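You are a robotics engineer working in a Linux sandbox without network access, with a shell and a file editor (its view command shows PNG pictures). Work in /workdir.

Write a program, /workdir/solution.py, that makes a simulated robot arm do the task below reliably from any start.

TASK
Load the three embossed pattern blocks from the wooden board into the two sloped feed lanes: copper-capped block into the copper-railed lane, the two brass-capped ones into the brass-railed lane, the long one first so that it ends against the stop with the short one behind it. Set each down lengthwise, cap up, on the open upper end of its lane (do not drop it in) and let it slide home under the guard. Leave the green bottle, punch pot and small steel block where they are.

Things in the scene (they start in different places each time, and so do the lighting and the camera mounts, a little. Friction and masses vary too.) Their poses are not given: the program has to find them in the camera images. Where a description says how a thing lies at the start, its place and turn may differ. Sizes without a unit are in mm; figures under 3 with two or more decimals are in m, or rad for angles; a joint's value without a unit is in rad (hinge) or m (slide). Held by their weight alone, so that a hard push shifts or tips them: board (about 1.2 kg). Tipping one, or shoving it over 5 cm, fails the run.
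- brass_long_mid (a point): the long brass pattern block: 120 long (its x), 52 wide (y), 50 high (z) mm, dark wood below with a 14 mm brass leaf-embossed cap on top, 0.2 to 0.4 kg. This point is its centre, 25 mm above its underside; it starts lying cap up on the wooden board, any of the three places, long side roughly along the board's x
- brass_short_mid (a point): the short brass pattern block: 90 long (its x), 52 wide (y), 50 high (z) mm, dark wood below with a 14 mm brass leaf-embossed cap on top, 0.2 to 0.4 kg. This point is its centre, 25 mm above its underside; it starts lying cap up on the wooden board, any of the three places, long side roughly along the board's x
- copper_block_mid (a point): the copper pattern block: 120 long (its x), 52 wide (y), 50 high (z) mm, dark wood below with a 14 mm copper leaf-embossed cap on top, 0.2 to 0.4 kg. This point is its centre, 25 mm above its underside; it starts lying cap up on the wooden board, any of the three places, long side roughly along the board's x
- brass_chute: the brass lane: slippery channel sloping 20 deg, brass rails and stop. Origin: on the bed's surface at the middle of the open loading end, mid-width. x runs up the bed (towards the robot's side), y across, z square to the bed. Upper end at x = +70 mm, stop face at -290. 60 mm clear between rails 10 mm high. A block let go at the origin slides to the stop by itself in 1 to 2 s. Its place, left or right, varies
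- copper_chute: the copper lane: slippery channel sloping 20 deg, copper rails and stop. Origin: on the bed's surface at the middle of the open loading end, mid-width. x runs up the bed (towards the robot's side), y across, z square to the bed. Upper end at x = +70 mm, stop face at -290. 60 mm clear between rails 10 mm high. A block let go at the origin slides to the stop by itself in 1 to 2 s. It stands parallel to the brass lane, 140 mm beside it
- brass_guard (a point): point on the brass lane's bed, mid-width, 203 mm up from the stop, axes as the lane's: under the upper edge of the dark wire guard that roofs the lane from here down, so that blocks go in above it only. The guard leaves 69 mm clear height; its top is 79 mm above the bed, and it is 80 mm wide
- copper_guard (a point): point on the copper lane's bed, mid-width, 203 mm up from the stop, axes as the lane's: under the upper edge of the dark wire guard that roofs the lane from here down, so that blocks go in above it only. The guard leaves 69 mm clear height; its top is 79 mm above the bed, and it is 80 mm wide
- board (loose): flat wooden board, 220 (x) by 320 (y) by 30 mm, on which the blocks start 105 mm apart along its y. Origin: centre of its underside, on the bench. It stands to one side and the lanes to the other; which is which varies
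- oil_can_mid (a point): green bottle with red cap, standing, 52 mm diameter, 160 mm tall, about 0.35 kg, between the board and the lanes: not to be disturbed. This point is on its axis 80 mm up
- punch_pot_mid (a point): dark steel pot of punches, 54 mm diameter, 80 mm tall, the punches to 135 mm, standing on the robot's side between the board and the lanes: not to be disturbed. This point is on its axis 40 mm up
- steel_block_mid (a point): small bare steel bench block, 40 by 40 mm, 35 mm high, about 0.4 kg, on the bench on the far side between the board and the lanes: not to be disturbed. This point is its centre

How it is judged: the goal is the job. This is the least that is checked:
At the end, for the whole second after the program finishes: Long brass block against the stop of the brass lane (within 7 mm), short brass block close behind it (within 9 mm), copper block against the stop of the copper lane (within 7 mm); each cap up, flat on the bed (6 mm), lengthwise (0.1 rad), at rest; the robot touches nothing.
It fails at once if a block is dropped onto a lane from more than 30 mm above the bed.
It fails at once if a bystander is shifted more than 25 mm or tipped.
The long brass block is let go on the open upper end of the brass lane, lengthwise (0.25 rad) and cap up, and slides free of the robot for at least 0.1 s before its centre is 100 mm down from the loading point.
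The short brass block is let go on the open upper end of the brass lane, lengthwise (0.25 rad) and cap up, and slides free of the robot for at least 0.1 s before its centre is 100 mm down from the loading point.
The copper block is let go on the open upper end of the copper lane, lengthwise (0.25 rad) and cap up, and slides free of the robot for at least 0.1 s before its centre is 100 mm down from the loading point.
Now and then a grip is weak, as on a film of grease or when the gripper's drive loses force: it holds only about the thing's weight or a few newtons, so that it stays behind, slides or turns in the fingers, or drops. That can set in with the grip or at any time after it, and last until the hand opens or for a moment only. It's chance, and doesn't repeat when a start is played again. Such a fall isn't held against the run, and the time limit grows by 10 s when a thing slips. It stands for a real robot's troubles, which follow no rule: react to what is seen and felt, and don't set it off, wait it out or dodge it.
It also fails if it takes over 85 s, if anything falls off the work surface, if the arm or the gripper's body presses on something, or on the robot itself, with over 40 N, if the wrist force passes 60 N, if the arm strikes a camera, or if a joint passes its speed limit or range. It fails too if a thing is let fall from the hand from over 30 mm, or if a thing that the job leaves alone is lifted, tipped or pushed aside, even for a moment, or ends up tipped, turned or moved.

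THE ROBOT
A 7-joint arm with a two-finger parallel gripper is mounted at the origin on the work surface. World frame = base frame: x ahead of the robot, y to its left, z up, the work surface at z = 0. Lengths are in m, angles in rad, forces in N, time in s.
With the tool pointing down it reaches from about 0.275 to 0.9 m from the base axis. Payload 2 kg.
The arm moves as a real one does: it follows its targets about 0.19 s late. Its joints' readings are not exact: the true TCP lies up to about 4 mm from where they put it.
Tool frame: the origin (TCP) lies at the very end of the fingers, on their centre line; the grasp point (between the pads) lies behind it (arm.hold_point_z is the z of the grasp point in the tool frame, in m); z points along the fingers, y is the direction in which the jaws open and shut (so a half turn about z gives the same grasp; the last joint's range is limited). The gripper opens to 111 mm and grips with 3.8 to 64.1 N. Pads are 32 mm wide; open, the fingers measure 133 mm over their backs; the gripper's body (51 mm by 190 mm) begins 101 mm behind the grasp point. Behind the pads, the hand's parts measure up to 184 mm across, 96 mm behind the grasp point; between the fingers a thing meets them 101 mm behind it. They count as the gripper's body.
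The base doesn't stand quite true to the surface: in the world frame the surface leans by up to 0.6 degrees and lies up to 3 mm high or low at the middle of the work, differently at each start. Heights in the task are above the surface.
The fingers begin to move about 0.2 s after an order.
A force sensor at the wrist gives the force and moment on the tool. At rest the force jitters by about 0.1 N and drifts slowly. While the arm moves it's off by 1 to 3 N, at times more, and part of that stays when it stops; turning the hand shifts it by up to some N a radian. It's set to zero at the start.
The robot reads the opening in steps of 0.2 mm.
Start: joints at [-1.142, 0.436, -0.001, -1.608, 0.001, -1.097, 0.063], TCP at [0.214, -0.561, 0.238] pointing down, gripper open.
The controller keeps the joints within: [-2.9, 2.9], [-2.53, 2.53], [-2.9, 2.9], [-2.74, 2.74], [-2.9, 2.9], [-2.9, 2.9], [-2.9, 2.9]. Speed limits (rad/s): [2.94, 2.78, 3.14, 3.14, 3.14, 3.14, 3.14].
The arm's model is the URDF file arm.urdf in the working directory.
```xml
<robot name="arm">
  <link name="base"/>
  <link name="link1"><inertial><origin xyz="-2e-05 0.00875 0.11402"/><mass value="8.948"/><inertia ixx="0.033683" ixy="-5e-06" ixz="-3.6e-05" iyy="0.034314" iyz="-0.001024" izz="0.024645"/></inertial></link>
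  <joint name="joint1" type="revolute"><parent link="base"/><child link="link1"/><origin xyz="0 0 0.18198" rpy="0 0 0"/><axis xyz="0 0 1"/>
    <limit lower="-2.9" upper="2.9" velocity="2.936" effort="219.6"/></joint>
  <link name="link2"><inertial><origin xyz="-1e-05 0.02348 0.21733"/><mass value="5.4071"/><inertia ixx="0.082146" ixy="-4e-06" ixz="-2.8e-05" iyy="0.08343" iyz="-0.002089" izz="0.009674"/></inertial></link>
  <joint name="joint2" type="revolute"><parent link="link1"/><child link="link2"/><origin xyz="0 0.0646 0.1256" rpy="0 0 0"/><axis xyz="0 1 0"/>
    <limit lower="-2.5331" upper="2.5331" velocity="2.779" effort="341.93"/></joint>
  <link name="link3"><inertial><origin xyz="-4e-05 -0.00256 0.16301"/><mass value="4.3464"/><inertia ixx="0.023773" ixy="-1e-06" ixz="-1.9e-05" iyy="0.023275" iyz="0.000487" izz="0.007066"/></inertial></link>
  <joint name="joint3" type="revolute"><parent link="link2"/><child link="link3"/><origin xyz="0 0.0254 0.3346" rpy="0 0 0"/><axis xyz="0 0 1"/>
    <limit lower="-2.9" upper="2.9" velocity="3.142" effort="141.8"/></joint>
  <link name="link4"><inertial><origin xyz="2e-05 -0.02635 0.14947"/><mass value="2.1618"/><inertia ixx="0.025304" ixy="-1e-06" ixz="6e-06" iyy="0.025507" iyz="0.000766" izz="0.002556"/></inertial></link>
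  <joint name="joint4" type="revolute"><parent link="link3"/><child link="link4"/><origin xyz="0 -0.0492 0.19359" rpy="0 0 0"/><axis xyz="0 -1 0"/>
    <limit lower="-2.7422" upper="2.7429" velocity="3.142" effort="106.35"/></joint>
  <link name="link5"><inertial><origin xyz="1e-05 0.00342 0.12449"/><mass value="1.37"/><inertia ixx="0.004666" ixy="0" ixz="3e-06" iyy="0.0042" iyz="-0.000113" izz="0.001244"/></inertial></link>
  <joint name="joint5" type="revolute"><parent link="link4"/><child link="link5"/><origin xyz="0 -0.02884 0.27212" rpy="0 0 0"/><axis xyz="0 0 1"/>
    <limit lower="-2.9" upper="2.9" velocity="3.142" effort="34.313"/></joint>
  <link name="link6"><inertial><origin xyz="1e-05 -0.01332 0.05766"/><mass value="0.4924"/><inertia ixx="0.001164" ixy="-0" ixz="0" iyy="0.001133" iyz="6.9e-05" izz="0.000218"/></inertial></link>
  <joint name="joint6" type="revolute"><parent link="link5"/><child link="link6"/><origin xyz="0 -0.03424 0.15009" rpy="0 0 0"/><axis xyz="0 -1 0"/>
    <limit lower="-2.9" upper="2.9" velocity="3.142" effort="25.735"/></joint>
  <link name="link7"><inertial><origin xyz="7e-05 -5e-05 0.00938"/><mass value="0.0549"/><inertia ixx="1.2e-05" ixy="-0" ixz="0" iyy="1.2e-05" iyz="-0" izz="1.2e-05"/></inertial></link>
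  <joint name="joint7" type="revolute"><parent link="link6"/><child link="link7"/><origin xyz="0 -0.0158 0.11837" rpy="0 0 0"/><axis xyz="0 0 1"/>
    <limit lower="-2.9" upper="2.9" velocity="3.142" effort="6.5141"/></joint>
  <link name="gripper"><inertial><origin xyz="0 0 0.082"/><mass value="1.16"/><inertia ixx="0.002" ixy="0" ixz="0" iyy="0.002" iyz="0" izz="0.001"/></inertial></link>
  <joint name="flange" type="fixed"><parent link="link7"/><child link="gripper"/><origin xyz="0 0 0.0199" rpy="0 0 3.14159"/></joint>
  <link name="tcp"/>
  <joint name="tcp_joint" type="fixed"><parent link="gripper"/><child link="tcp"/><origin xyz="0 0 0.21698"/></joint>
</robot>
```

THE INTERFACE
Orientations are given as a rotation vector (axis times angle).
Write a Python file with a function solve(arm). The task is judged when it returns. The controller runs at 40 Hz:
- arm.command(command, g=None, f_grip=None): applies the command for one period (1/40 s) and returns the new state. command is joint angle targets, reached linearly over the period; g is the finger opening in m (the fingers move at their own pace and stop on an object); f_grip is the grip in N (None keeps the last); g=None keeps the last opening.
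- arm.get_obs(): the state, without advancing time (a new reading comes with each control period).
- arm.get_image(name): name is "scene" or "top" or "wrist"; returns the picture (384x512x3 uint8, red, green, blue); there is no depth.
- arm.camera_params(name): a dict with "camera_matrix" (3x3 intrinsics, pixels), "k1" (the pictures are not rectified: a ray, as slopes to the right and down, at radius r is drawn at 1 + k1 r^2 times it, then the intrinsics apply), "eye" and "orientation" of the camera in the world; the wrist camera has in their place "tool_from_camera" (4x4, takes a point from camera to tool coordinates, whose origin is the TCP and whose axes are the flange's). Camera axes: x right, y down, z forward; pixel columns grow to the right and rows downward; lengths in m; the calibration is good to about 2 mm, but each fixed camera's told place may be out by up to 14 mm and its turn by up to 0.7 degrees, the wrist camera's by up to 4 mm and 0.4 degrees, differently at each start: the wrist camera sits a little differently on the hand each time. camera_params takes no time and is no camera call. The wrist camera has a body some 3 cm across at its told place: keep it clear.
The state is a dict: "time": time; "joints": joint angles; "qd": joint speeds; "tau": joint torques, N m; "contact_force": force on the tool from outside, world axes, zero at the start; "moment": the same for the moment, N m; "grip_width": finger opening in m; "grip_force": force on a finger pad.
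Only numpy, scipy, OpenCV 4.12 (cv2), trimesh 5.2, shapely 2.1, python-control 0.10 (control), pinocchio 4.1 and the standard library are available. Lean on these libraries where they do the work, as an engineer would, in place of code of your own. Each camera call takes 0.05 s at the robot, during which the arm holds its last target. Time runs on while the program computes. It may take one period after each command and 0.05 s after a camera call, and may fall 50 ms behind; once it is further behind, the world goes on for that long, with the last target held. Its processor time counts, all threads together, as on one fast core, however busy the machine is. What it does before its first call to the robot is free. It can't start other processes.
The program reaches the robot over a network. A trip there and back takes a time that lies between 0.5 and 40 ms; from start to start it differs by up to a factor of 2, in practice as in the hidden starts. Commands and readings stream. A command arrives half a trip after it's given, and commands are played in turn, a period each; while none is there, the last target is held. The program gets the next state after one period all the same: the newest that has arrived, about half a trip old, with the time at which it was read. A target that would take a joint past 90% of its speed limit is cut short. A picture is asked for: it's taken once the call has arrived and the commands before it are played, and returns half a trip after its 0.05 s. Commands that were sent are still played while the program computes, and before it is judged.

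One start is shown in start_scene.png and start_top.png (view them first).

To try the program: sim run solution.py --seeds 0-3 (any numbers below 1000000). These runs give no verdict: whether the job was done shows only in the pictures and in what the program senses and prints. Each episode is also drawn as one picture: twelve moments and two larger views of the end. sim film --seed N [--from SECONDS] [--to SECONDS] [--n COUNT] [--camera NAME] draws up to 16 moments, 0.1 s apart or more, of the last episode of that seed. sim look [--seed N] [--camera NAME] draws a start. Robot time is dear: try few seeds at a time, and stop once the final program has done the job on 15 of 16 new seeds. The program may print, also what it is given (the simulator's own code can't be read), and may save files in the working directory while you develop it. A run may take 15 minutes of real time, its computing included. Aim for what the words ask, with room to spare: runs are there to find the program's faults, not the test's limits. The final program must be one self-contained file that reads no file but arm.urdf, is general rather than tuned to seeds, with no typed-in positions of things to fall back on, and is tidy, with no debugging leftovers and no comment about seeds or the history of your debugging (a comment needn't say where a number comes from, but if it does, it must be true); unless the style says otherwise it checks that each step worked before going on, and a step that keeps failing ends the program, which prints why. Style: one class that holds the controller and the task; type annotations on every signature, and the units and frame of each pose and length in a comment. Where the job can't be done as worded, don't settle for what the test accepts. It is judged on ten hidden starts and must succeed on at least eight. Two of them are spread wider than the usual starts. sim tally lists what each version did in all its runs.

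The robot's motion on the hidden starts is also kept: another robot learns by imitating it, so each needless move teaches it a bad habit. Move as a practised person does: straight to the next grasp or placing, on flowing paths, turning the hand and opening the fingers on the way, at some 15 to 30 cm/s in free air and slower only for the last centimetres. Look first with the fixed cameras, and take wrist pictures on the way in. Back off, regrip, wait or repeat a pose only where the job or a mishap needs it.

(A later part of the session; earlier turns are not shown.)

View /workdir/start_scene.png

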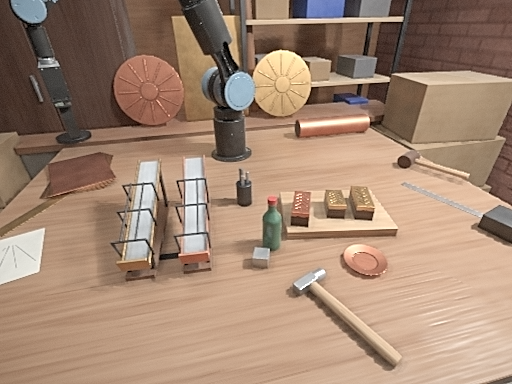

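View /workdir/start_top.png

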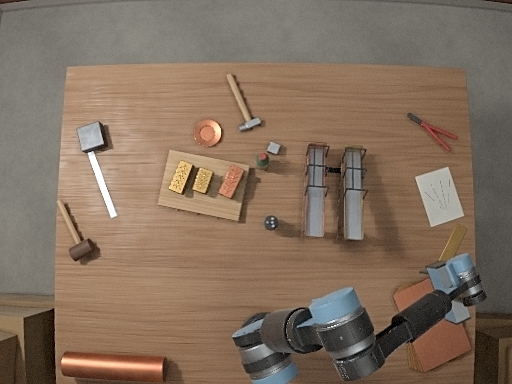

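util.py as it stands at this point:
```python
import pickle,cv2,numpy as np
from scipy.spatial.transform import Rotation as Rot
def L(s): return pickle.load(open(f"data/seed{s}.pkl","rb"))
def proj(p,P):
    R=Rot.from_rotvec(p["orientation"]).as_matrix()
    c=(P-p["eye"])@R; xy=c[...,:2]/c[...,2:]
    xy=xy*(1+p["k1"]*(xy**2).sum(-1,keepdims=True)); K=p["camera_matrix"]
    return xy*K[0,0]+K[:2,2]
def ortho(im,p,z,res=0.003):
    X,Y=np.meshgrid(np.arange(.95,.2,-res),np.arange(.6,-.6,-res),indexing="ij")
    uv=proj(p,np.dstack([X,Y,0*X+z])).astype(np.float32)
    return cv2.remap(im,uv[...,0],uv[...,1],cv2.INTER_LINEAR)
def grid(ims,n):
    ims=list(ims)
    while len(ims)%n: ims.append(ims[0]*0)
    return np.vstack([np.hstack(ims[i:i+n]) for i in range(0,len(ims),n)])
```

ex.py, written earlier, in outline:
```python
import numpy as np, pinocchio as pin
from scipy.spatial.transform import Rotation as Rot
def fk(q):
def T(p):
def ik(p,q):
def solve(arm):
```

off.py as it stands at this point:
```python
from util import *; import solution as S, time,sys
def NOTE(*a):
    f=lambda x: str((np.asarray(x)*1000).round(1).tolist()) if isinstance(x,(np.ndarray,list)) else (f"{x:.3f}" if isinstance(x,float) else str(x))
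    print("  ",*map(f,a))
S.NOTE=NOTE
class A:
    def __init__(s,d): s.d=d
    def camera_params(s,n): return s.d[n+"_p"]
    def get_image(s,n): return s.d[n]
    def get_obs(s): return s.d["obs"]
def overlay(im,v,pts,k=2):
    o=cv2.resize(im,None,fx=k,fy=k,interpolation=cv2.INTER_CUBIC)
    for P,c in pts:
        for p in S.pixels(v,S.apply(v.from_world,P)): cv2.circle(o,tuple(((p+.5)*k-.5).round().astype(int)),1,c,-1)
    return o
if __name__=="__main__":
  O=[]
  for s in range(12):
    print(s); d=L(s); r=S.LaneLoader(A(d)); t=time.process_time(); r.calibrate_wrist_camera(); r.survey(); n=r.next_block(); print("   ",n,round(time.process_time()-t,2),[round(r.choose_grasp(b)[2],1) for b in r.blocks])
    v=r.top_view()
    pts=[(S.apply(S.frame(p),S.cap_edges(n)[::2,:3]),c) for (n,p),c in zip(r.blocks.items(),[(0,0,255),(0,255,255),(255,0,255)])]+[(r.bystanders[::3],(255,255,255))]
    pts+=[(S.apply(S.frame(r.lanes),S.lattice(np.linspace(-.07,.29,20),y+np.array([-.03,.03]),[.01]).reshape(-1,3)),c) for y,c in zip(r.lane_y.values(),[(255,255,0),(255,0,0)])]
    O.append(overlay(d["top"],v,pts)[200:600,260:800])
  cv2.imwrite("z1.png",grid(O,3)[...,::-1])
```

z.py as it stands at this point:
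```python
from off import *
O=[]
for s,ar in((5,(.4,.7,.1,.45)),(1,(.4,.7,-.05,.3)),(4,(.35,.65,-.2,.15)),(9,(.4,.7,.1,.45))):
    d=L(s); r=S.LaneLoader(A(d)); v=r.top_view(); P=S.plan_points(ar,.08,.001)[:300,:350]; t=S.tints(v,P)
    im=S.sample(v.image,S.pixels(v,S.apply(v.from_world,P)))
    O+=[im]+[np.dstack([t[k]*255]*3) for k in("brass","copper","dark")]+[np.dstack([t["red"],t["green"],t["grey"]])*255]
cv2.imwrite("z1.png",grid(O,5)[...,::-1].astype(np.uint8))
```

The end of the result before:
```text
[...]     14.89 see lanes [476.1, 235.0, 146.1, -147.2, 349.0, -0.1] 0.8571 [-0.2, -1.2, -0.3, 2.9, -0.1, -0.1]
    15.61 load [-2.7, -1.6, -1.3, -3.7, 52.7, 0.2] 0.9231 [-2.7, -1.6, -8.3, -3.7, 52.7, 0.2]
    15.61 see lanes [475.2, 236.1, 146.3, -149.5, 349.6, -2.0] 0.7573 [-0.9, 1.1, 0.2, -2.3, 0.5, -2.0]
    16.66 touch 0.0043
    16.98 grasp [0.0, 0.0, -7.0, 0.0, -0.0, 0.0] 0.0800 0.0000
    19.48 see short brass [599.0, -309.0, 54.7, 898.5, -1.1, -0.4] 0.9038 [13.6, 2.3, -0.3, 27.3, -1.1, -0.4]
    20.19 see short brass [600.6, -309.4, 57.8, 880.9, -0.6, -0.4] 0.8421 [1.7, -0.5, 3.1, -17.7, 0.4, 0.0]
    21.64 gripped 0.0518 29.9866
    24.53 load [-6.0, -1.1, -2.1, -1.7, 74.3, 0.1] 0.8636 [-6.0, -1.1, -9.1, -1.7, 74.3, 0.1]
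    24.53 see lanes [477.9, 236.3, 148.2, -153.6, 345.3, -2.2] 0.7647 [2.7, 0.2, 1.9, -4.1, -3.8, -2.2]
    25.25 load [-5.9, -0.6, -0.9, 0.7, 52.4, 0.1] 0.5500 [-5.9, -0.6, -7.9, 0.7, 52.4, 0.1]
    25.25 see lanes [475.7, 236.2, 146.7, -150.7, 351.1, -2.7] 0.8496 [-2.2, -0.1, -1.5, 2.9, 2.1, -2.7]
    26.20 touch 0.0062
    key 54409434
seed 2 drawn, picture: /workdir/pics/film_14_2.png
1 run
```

```bash
cd /workdir; cat > show.py <<'E'
from util import *; import sys, matplotlib.pyplot as plt
from ex import fk
r=pickle.load(open(f"data/run{sys.argv[1]}.pkl","rb"))
ims=[i for i in r["ims"][2:]]
if len(sys.argv)>2: ims=[i for i in ims if float(sys.argv[2])<=i[4]["time"]<=float(sys.argv[3])]
O=[]
for i in ims[:20]:
    o=i[1].copy(); cv2.putText(o,f'{i[4]["time"]:.2f}',(5,375),0,.7,(255,255,0),2); O.append(o)
cv2.imwrite("z1.png",grid(O,4)[...,::-1])
t=np.array([l[3]["time"] for l in r["log"]]); P=np.array([fk(l[3]["joints"])[:3,3] for l in r["log"]])
f,a=plt.subplots(5,figsize=(16,11),sharex=True); a[0].plot(t,P[:,2]); a[1].plot(t,[l[3]["contact_force"] for l in r["log"]]); a[2].plot(t,[l[3]["grip_width"] for l in r["log"]]);a[2].plot(t,[l[3]["grip_force"]/300 for l in r["log"]])
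a[3].plot(t[1:],np.linalg.norm(np.diff(P,axis=0),axis=1)/np.diff(t)); a[4].plot(t,[l[3]["moment"] for l in r["log"]])
if len(sys.argv)>2: a[0].set_xlim(float(sys.argv[2]),float(sys.argv[3]))
for x in a:x.grid()
plt.tight_layout();plt.savefig("z2.png")
E
python3 show.py 2
```

View /workdir/z1.png

View /workdir/z2.png

View /workdir/pics/film_14_2.png

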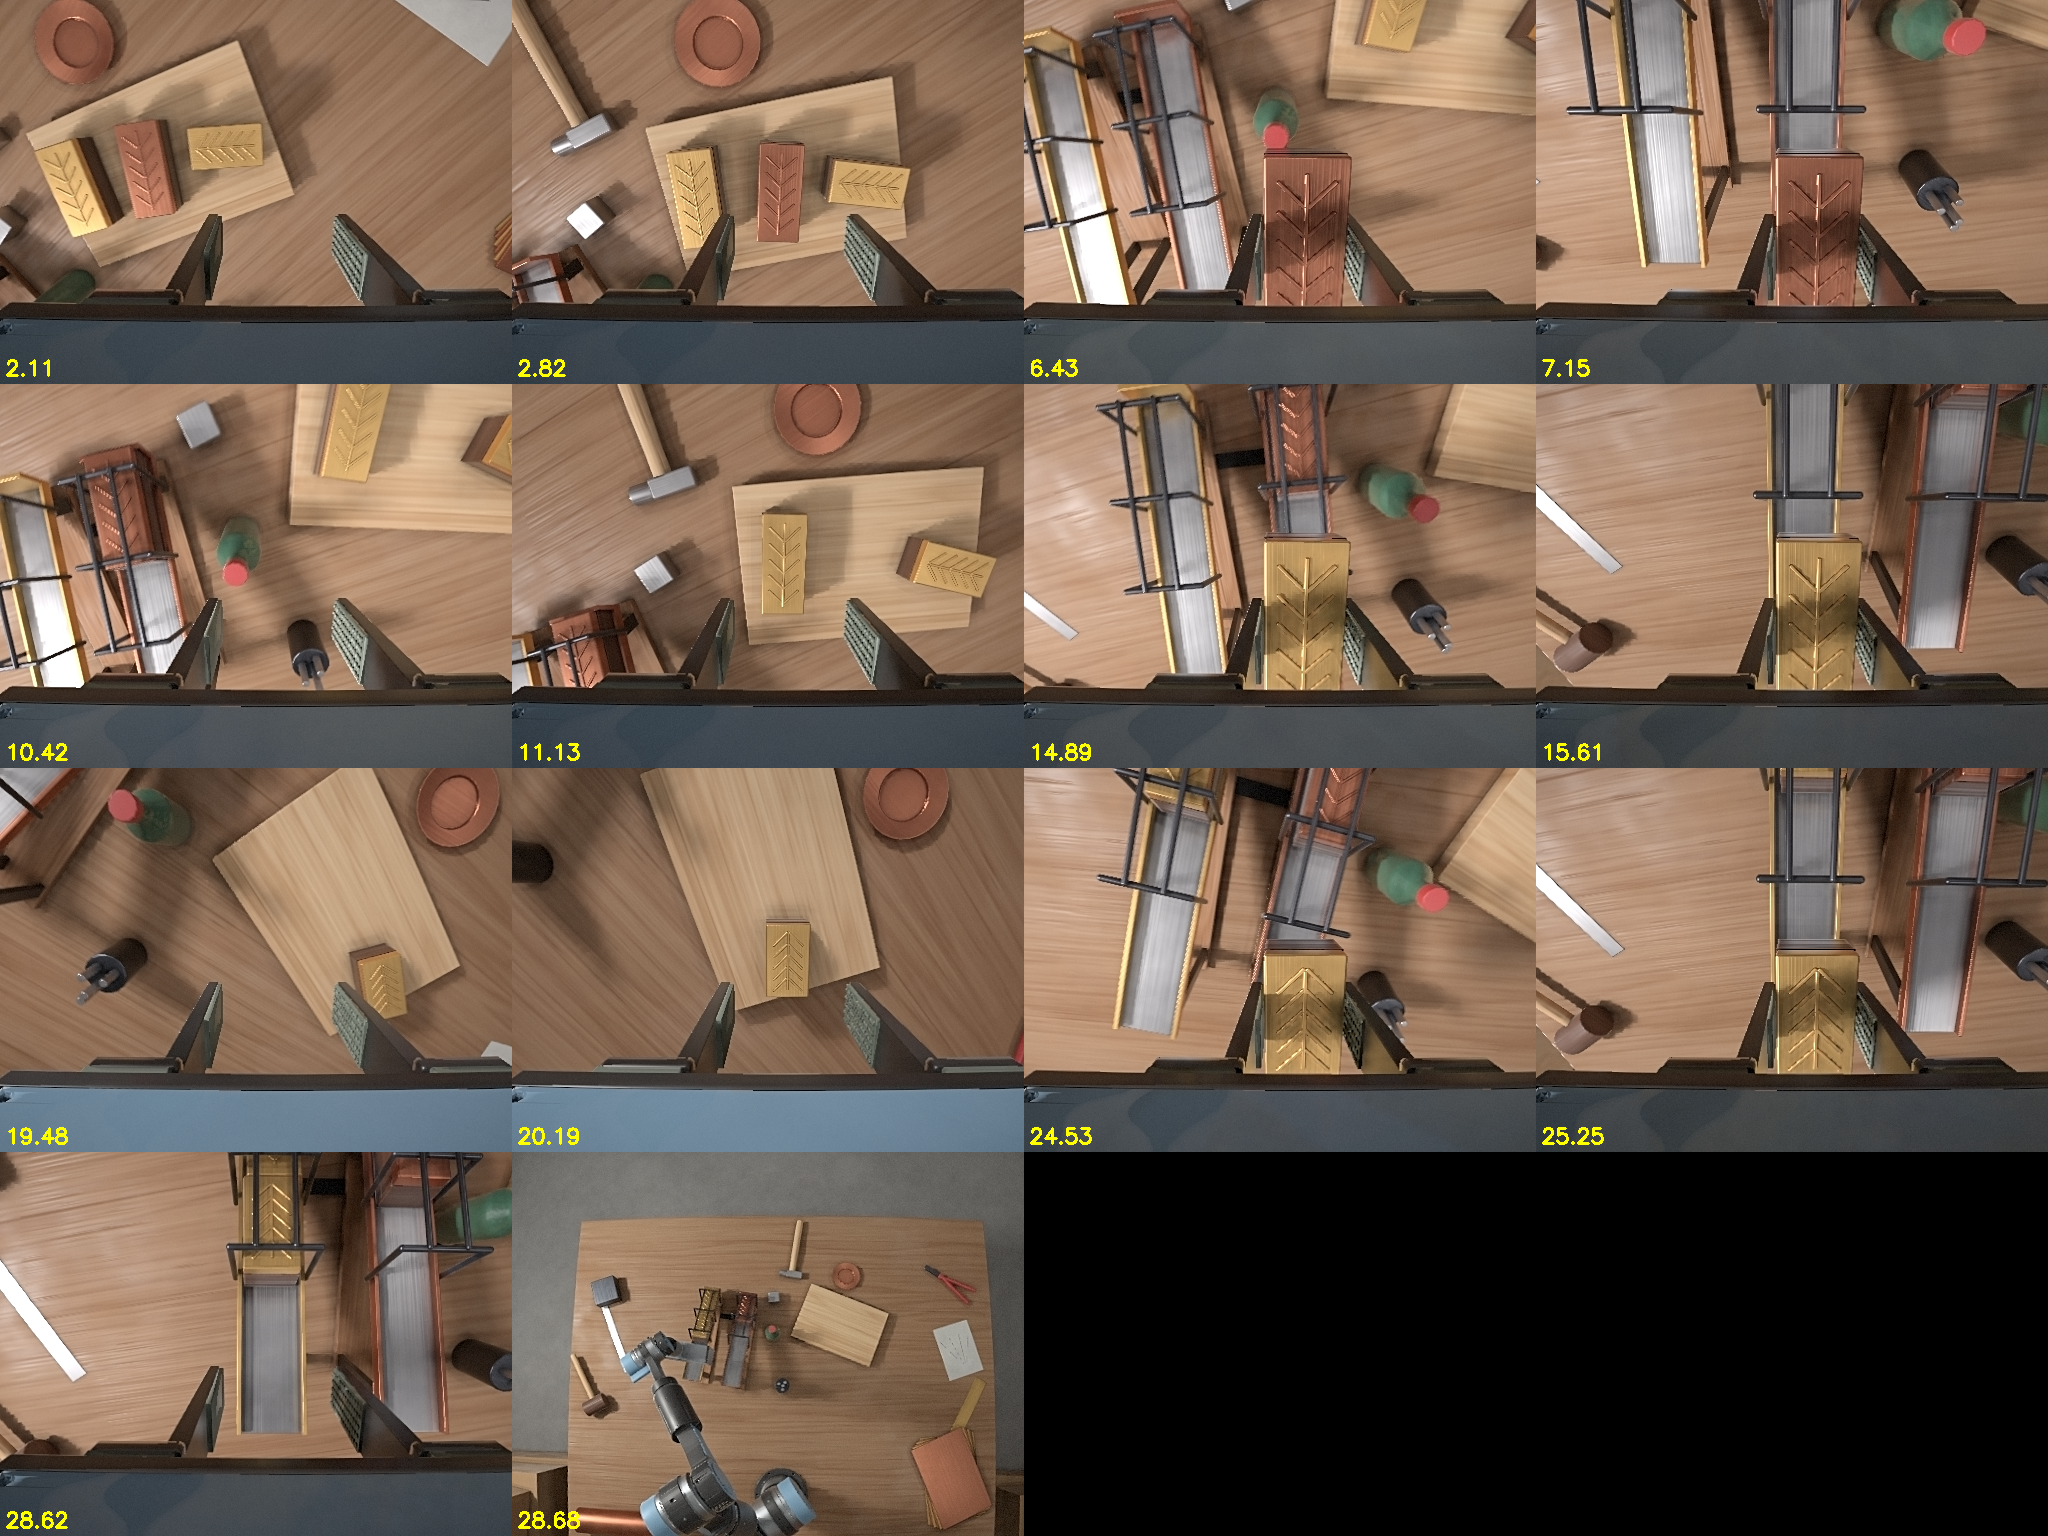

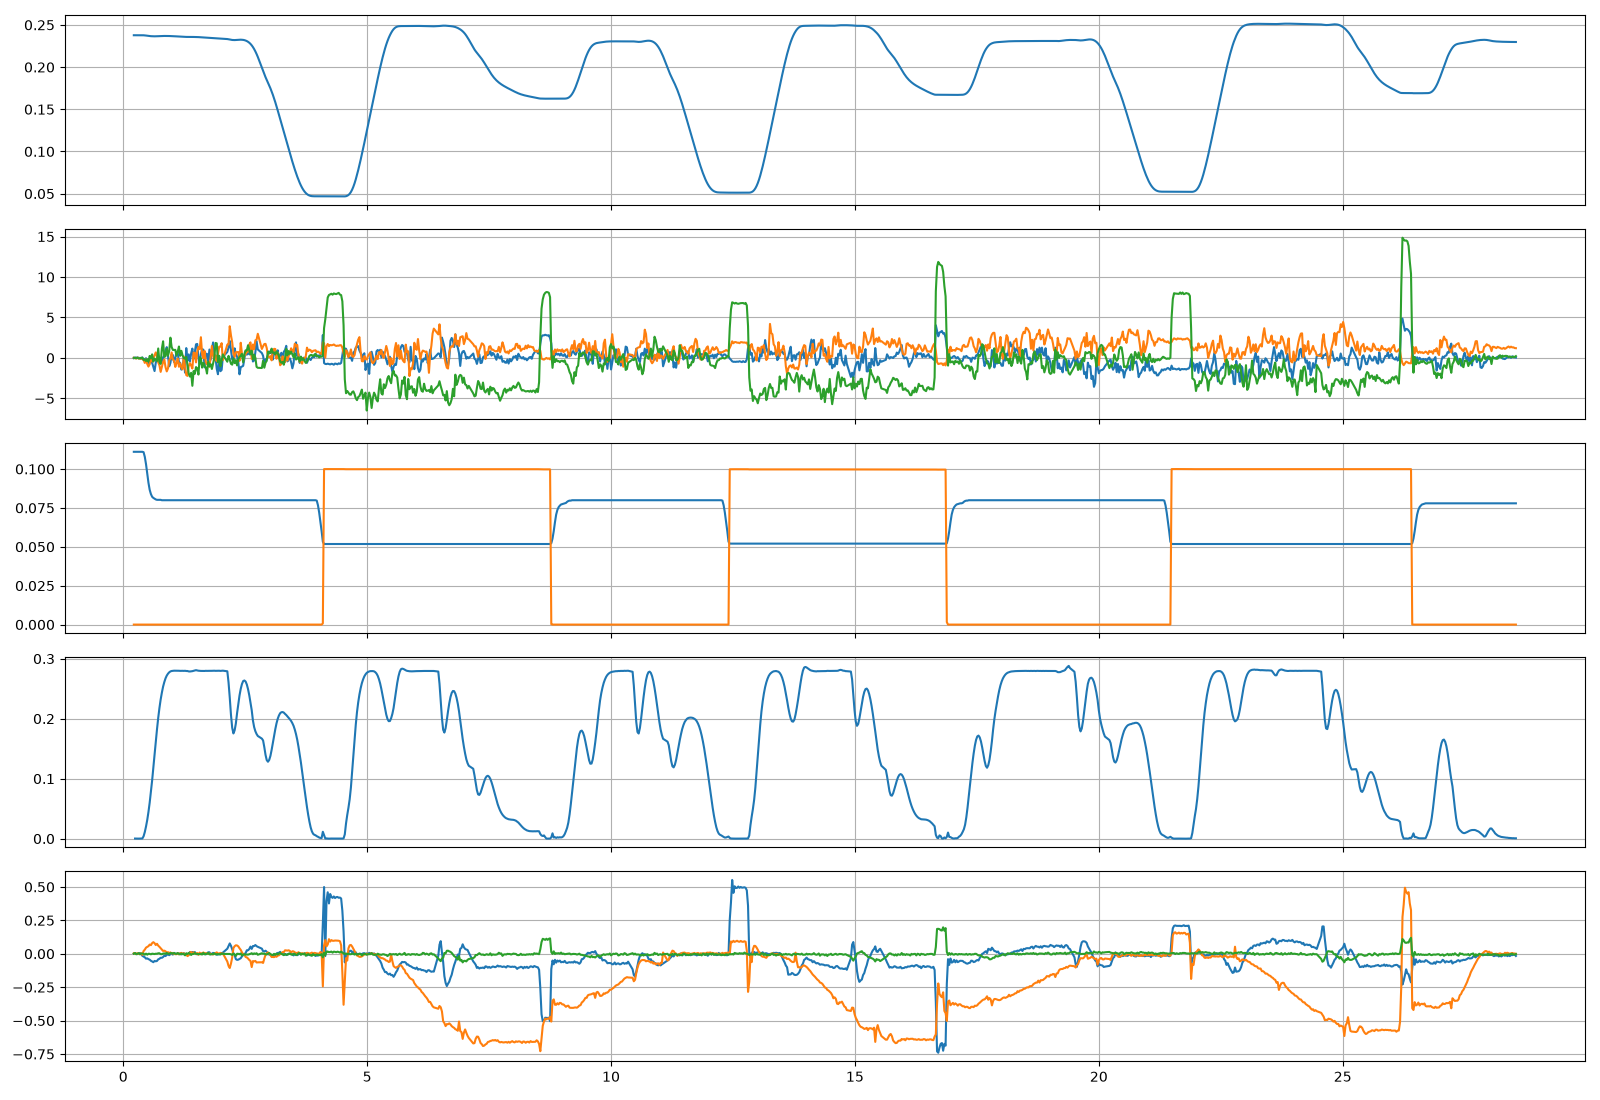

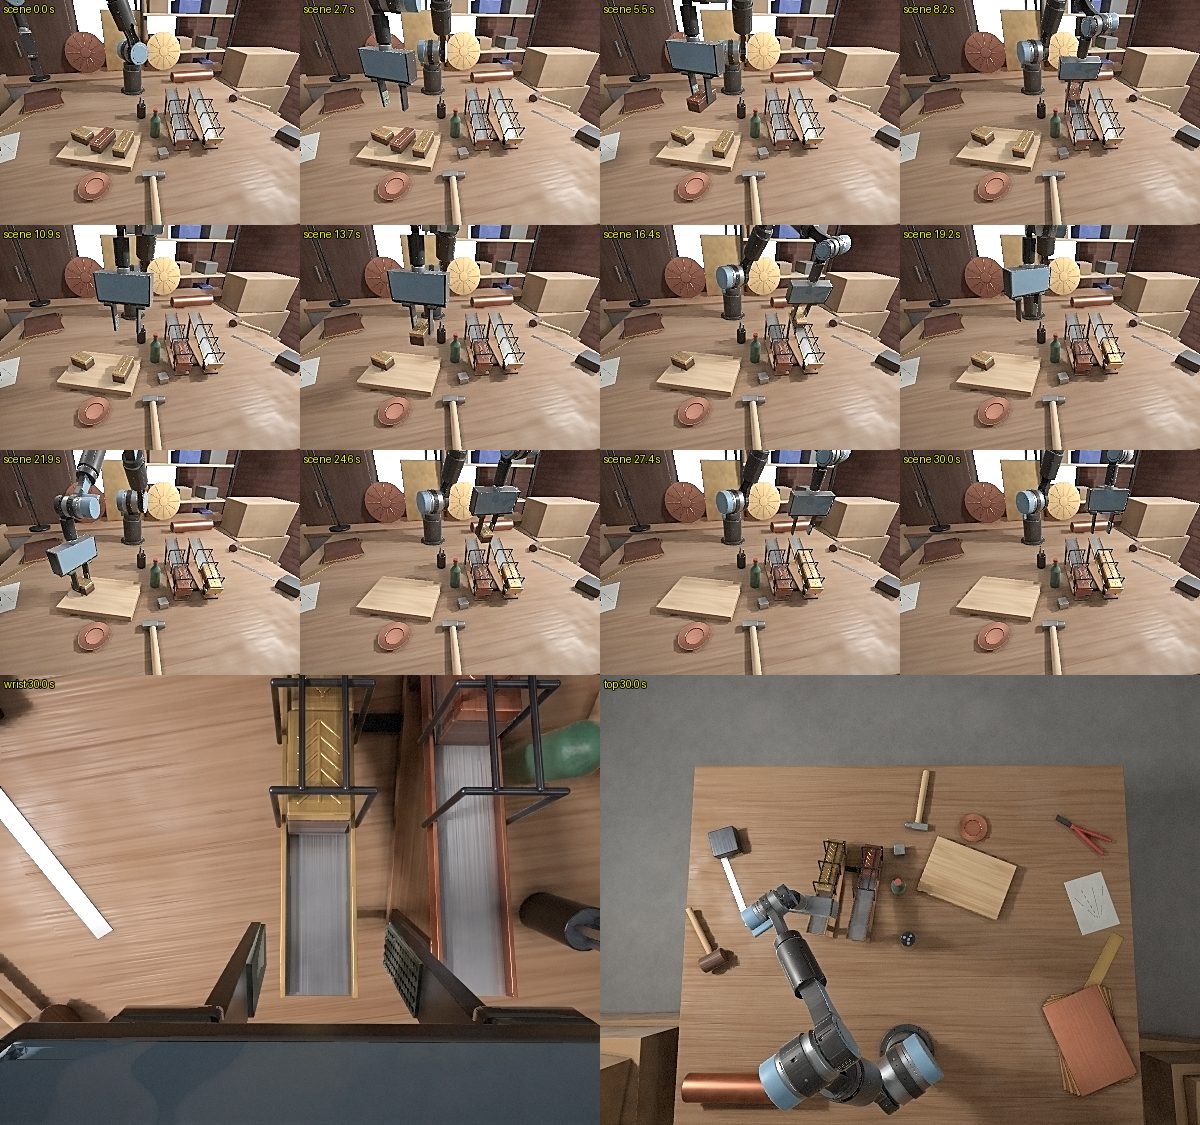

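```bash
cd /workdir; cat > rep.py <<'E'
from off import *
class P:
    "replays one picture of a recorded run"
    def __init__(s,seed):
        s.r=pickle.load(open(f"data/run{seed}.pkl","rb")); s.i=0
        s.st=sorted([l[3] for l in s.r["log"]]+[i[4] for i in s.r["ims"]],key=lambda o:o["time"])
        s.L=S.LaneLoader(s); n=S.NOTE; S.NOTE=lambda *a:0; s.L.calibrate_wrist_camera(); s.i=1; s.L.survey(); S.NOTE=n
    def camera_params(s,n): return s.r["cams"][n]
    def get_image(s,n): return s.r["ims"][s.i][1]
    def get_obs(s): return s.r["ims"][s.i][4]
    def view(s,t):
        s.i=int(np.argmin([abs(i[4]["time"]-t) for i in s.r["ims"]])); t=s.get_obs()["time"]
        s.L.history.clear(); s.L.history.extend([o for o in s.st if o["time"]<t]); s.L.state=s.get_obs()
        return s.L.wrist_view() if s.r["ims"][s.i][0]=="wrist" else s.L.top_view()
E
cat > z.py <<'E'
from rep import *
p=P(2); O=[]
for t,n,z in((7.15,"copper",.007),(15.61,"long brass",.0026),(25.25,"short brass",.0016)):
    v=p.view(t); F=v.hand@S.shifted(z=z); e=S.cap_edges(n)[:,:3]
    O.append(overlay(p.get_image(0),v,[(S.apply(F,e),(0,255,255)),(S.apply(F,e-[0,0,.05]),(0,0,255))],5)[135*5:310*5,220*5:345*5])
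for t,n,pose in((2.82,"copper",[.6442,-.2181,.0524,-.622,0,0]),(11.13,"long brass",[.6933,-.1307,.0524,-.468,0,0]),(20.19,"short brass",[.6006,-.3094,.0524,.881,0,0])):
    v=p.view(t); F=S.frame(pose); e=S.cap_edges(n)[:,:3]
    O.append(overlay(p.get_image(0),v,[(S.apply(F,e),(0,255,255))],5)[100*5:275*5,210*5:335*5])
cv2.imwrite("z1.png",grid(O,3)[...,::-1])
E
python3 z.py
```

View /workdir/z1.png

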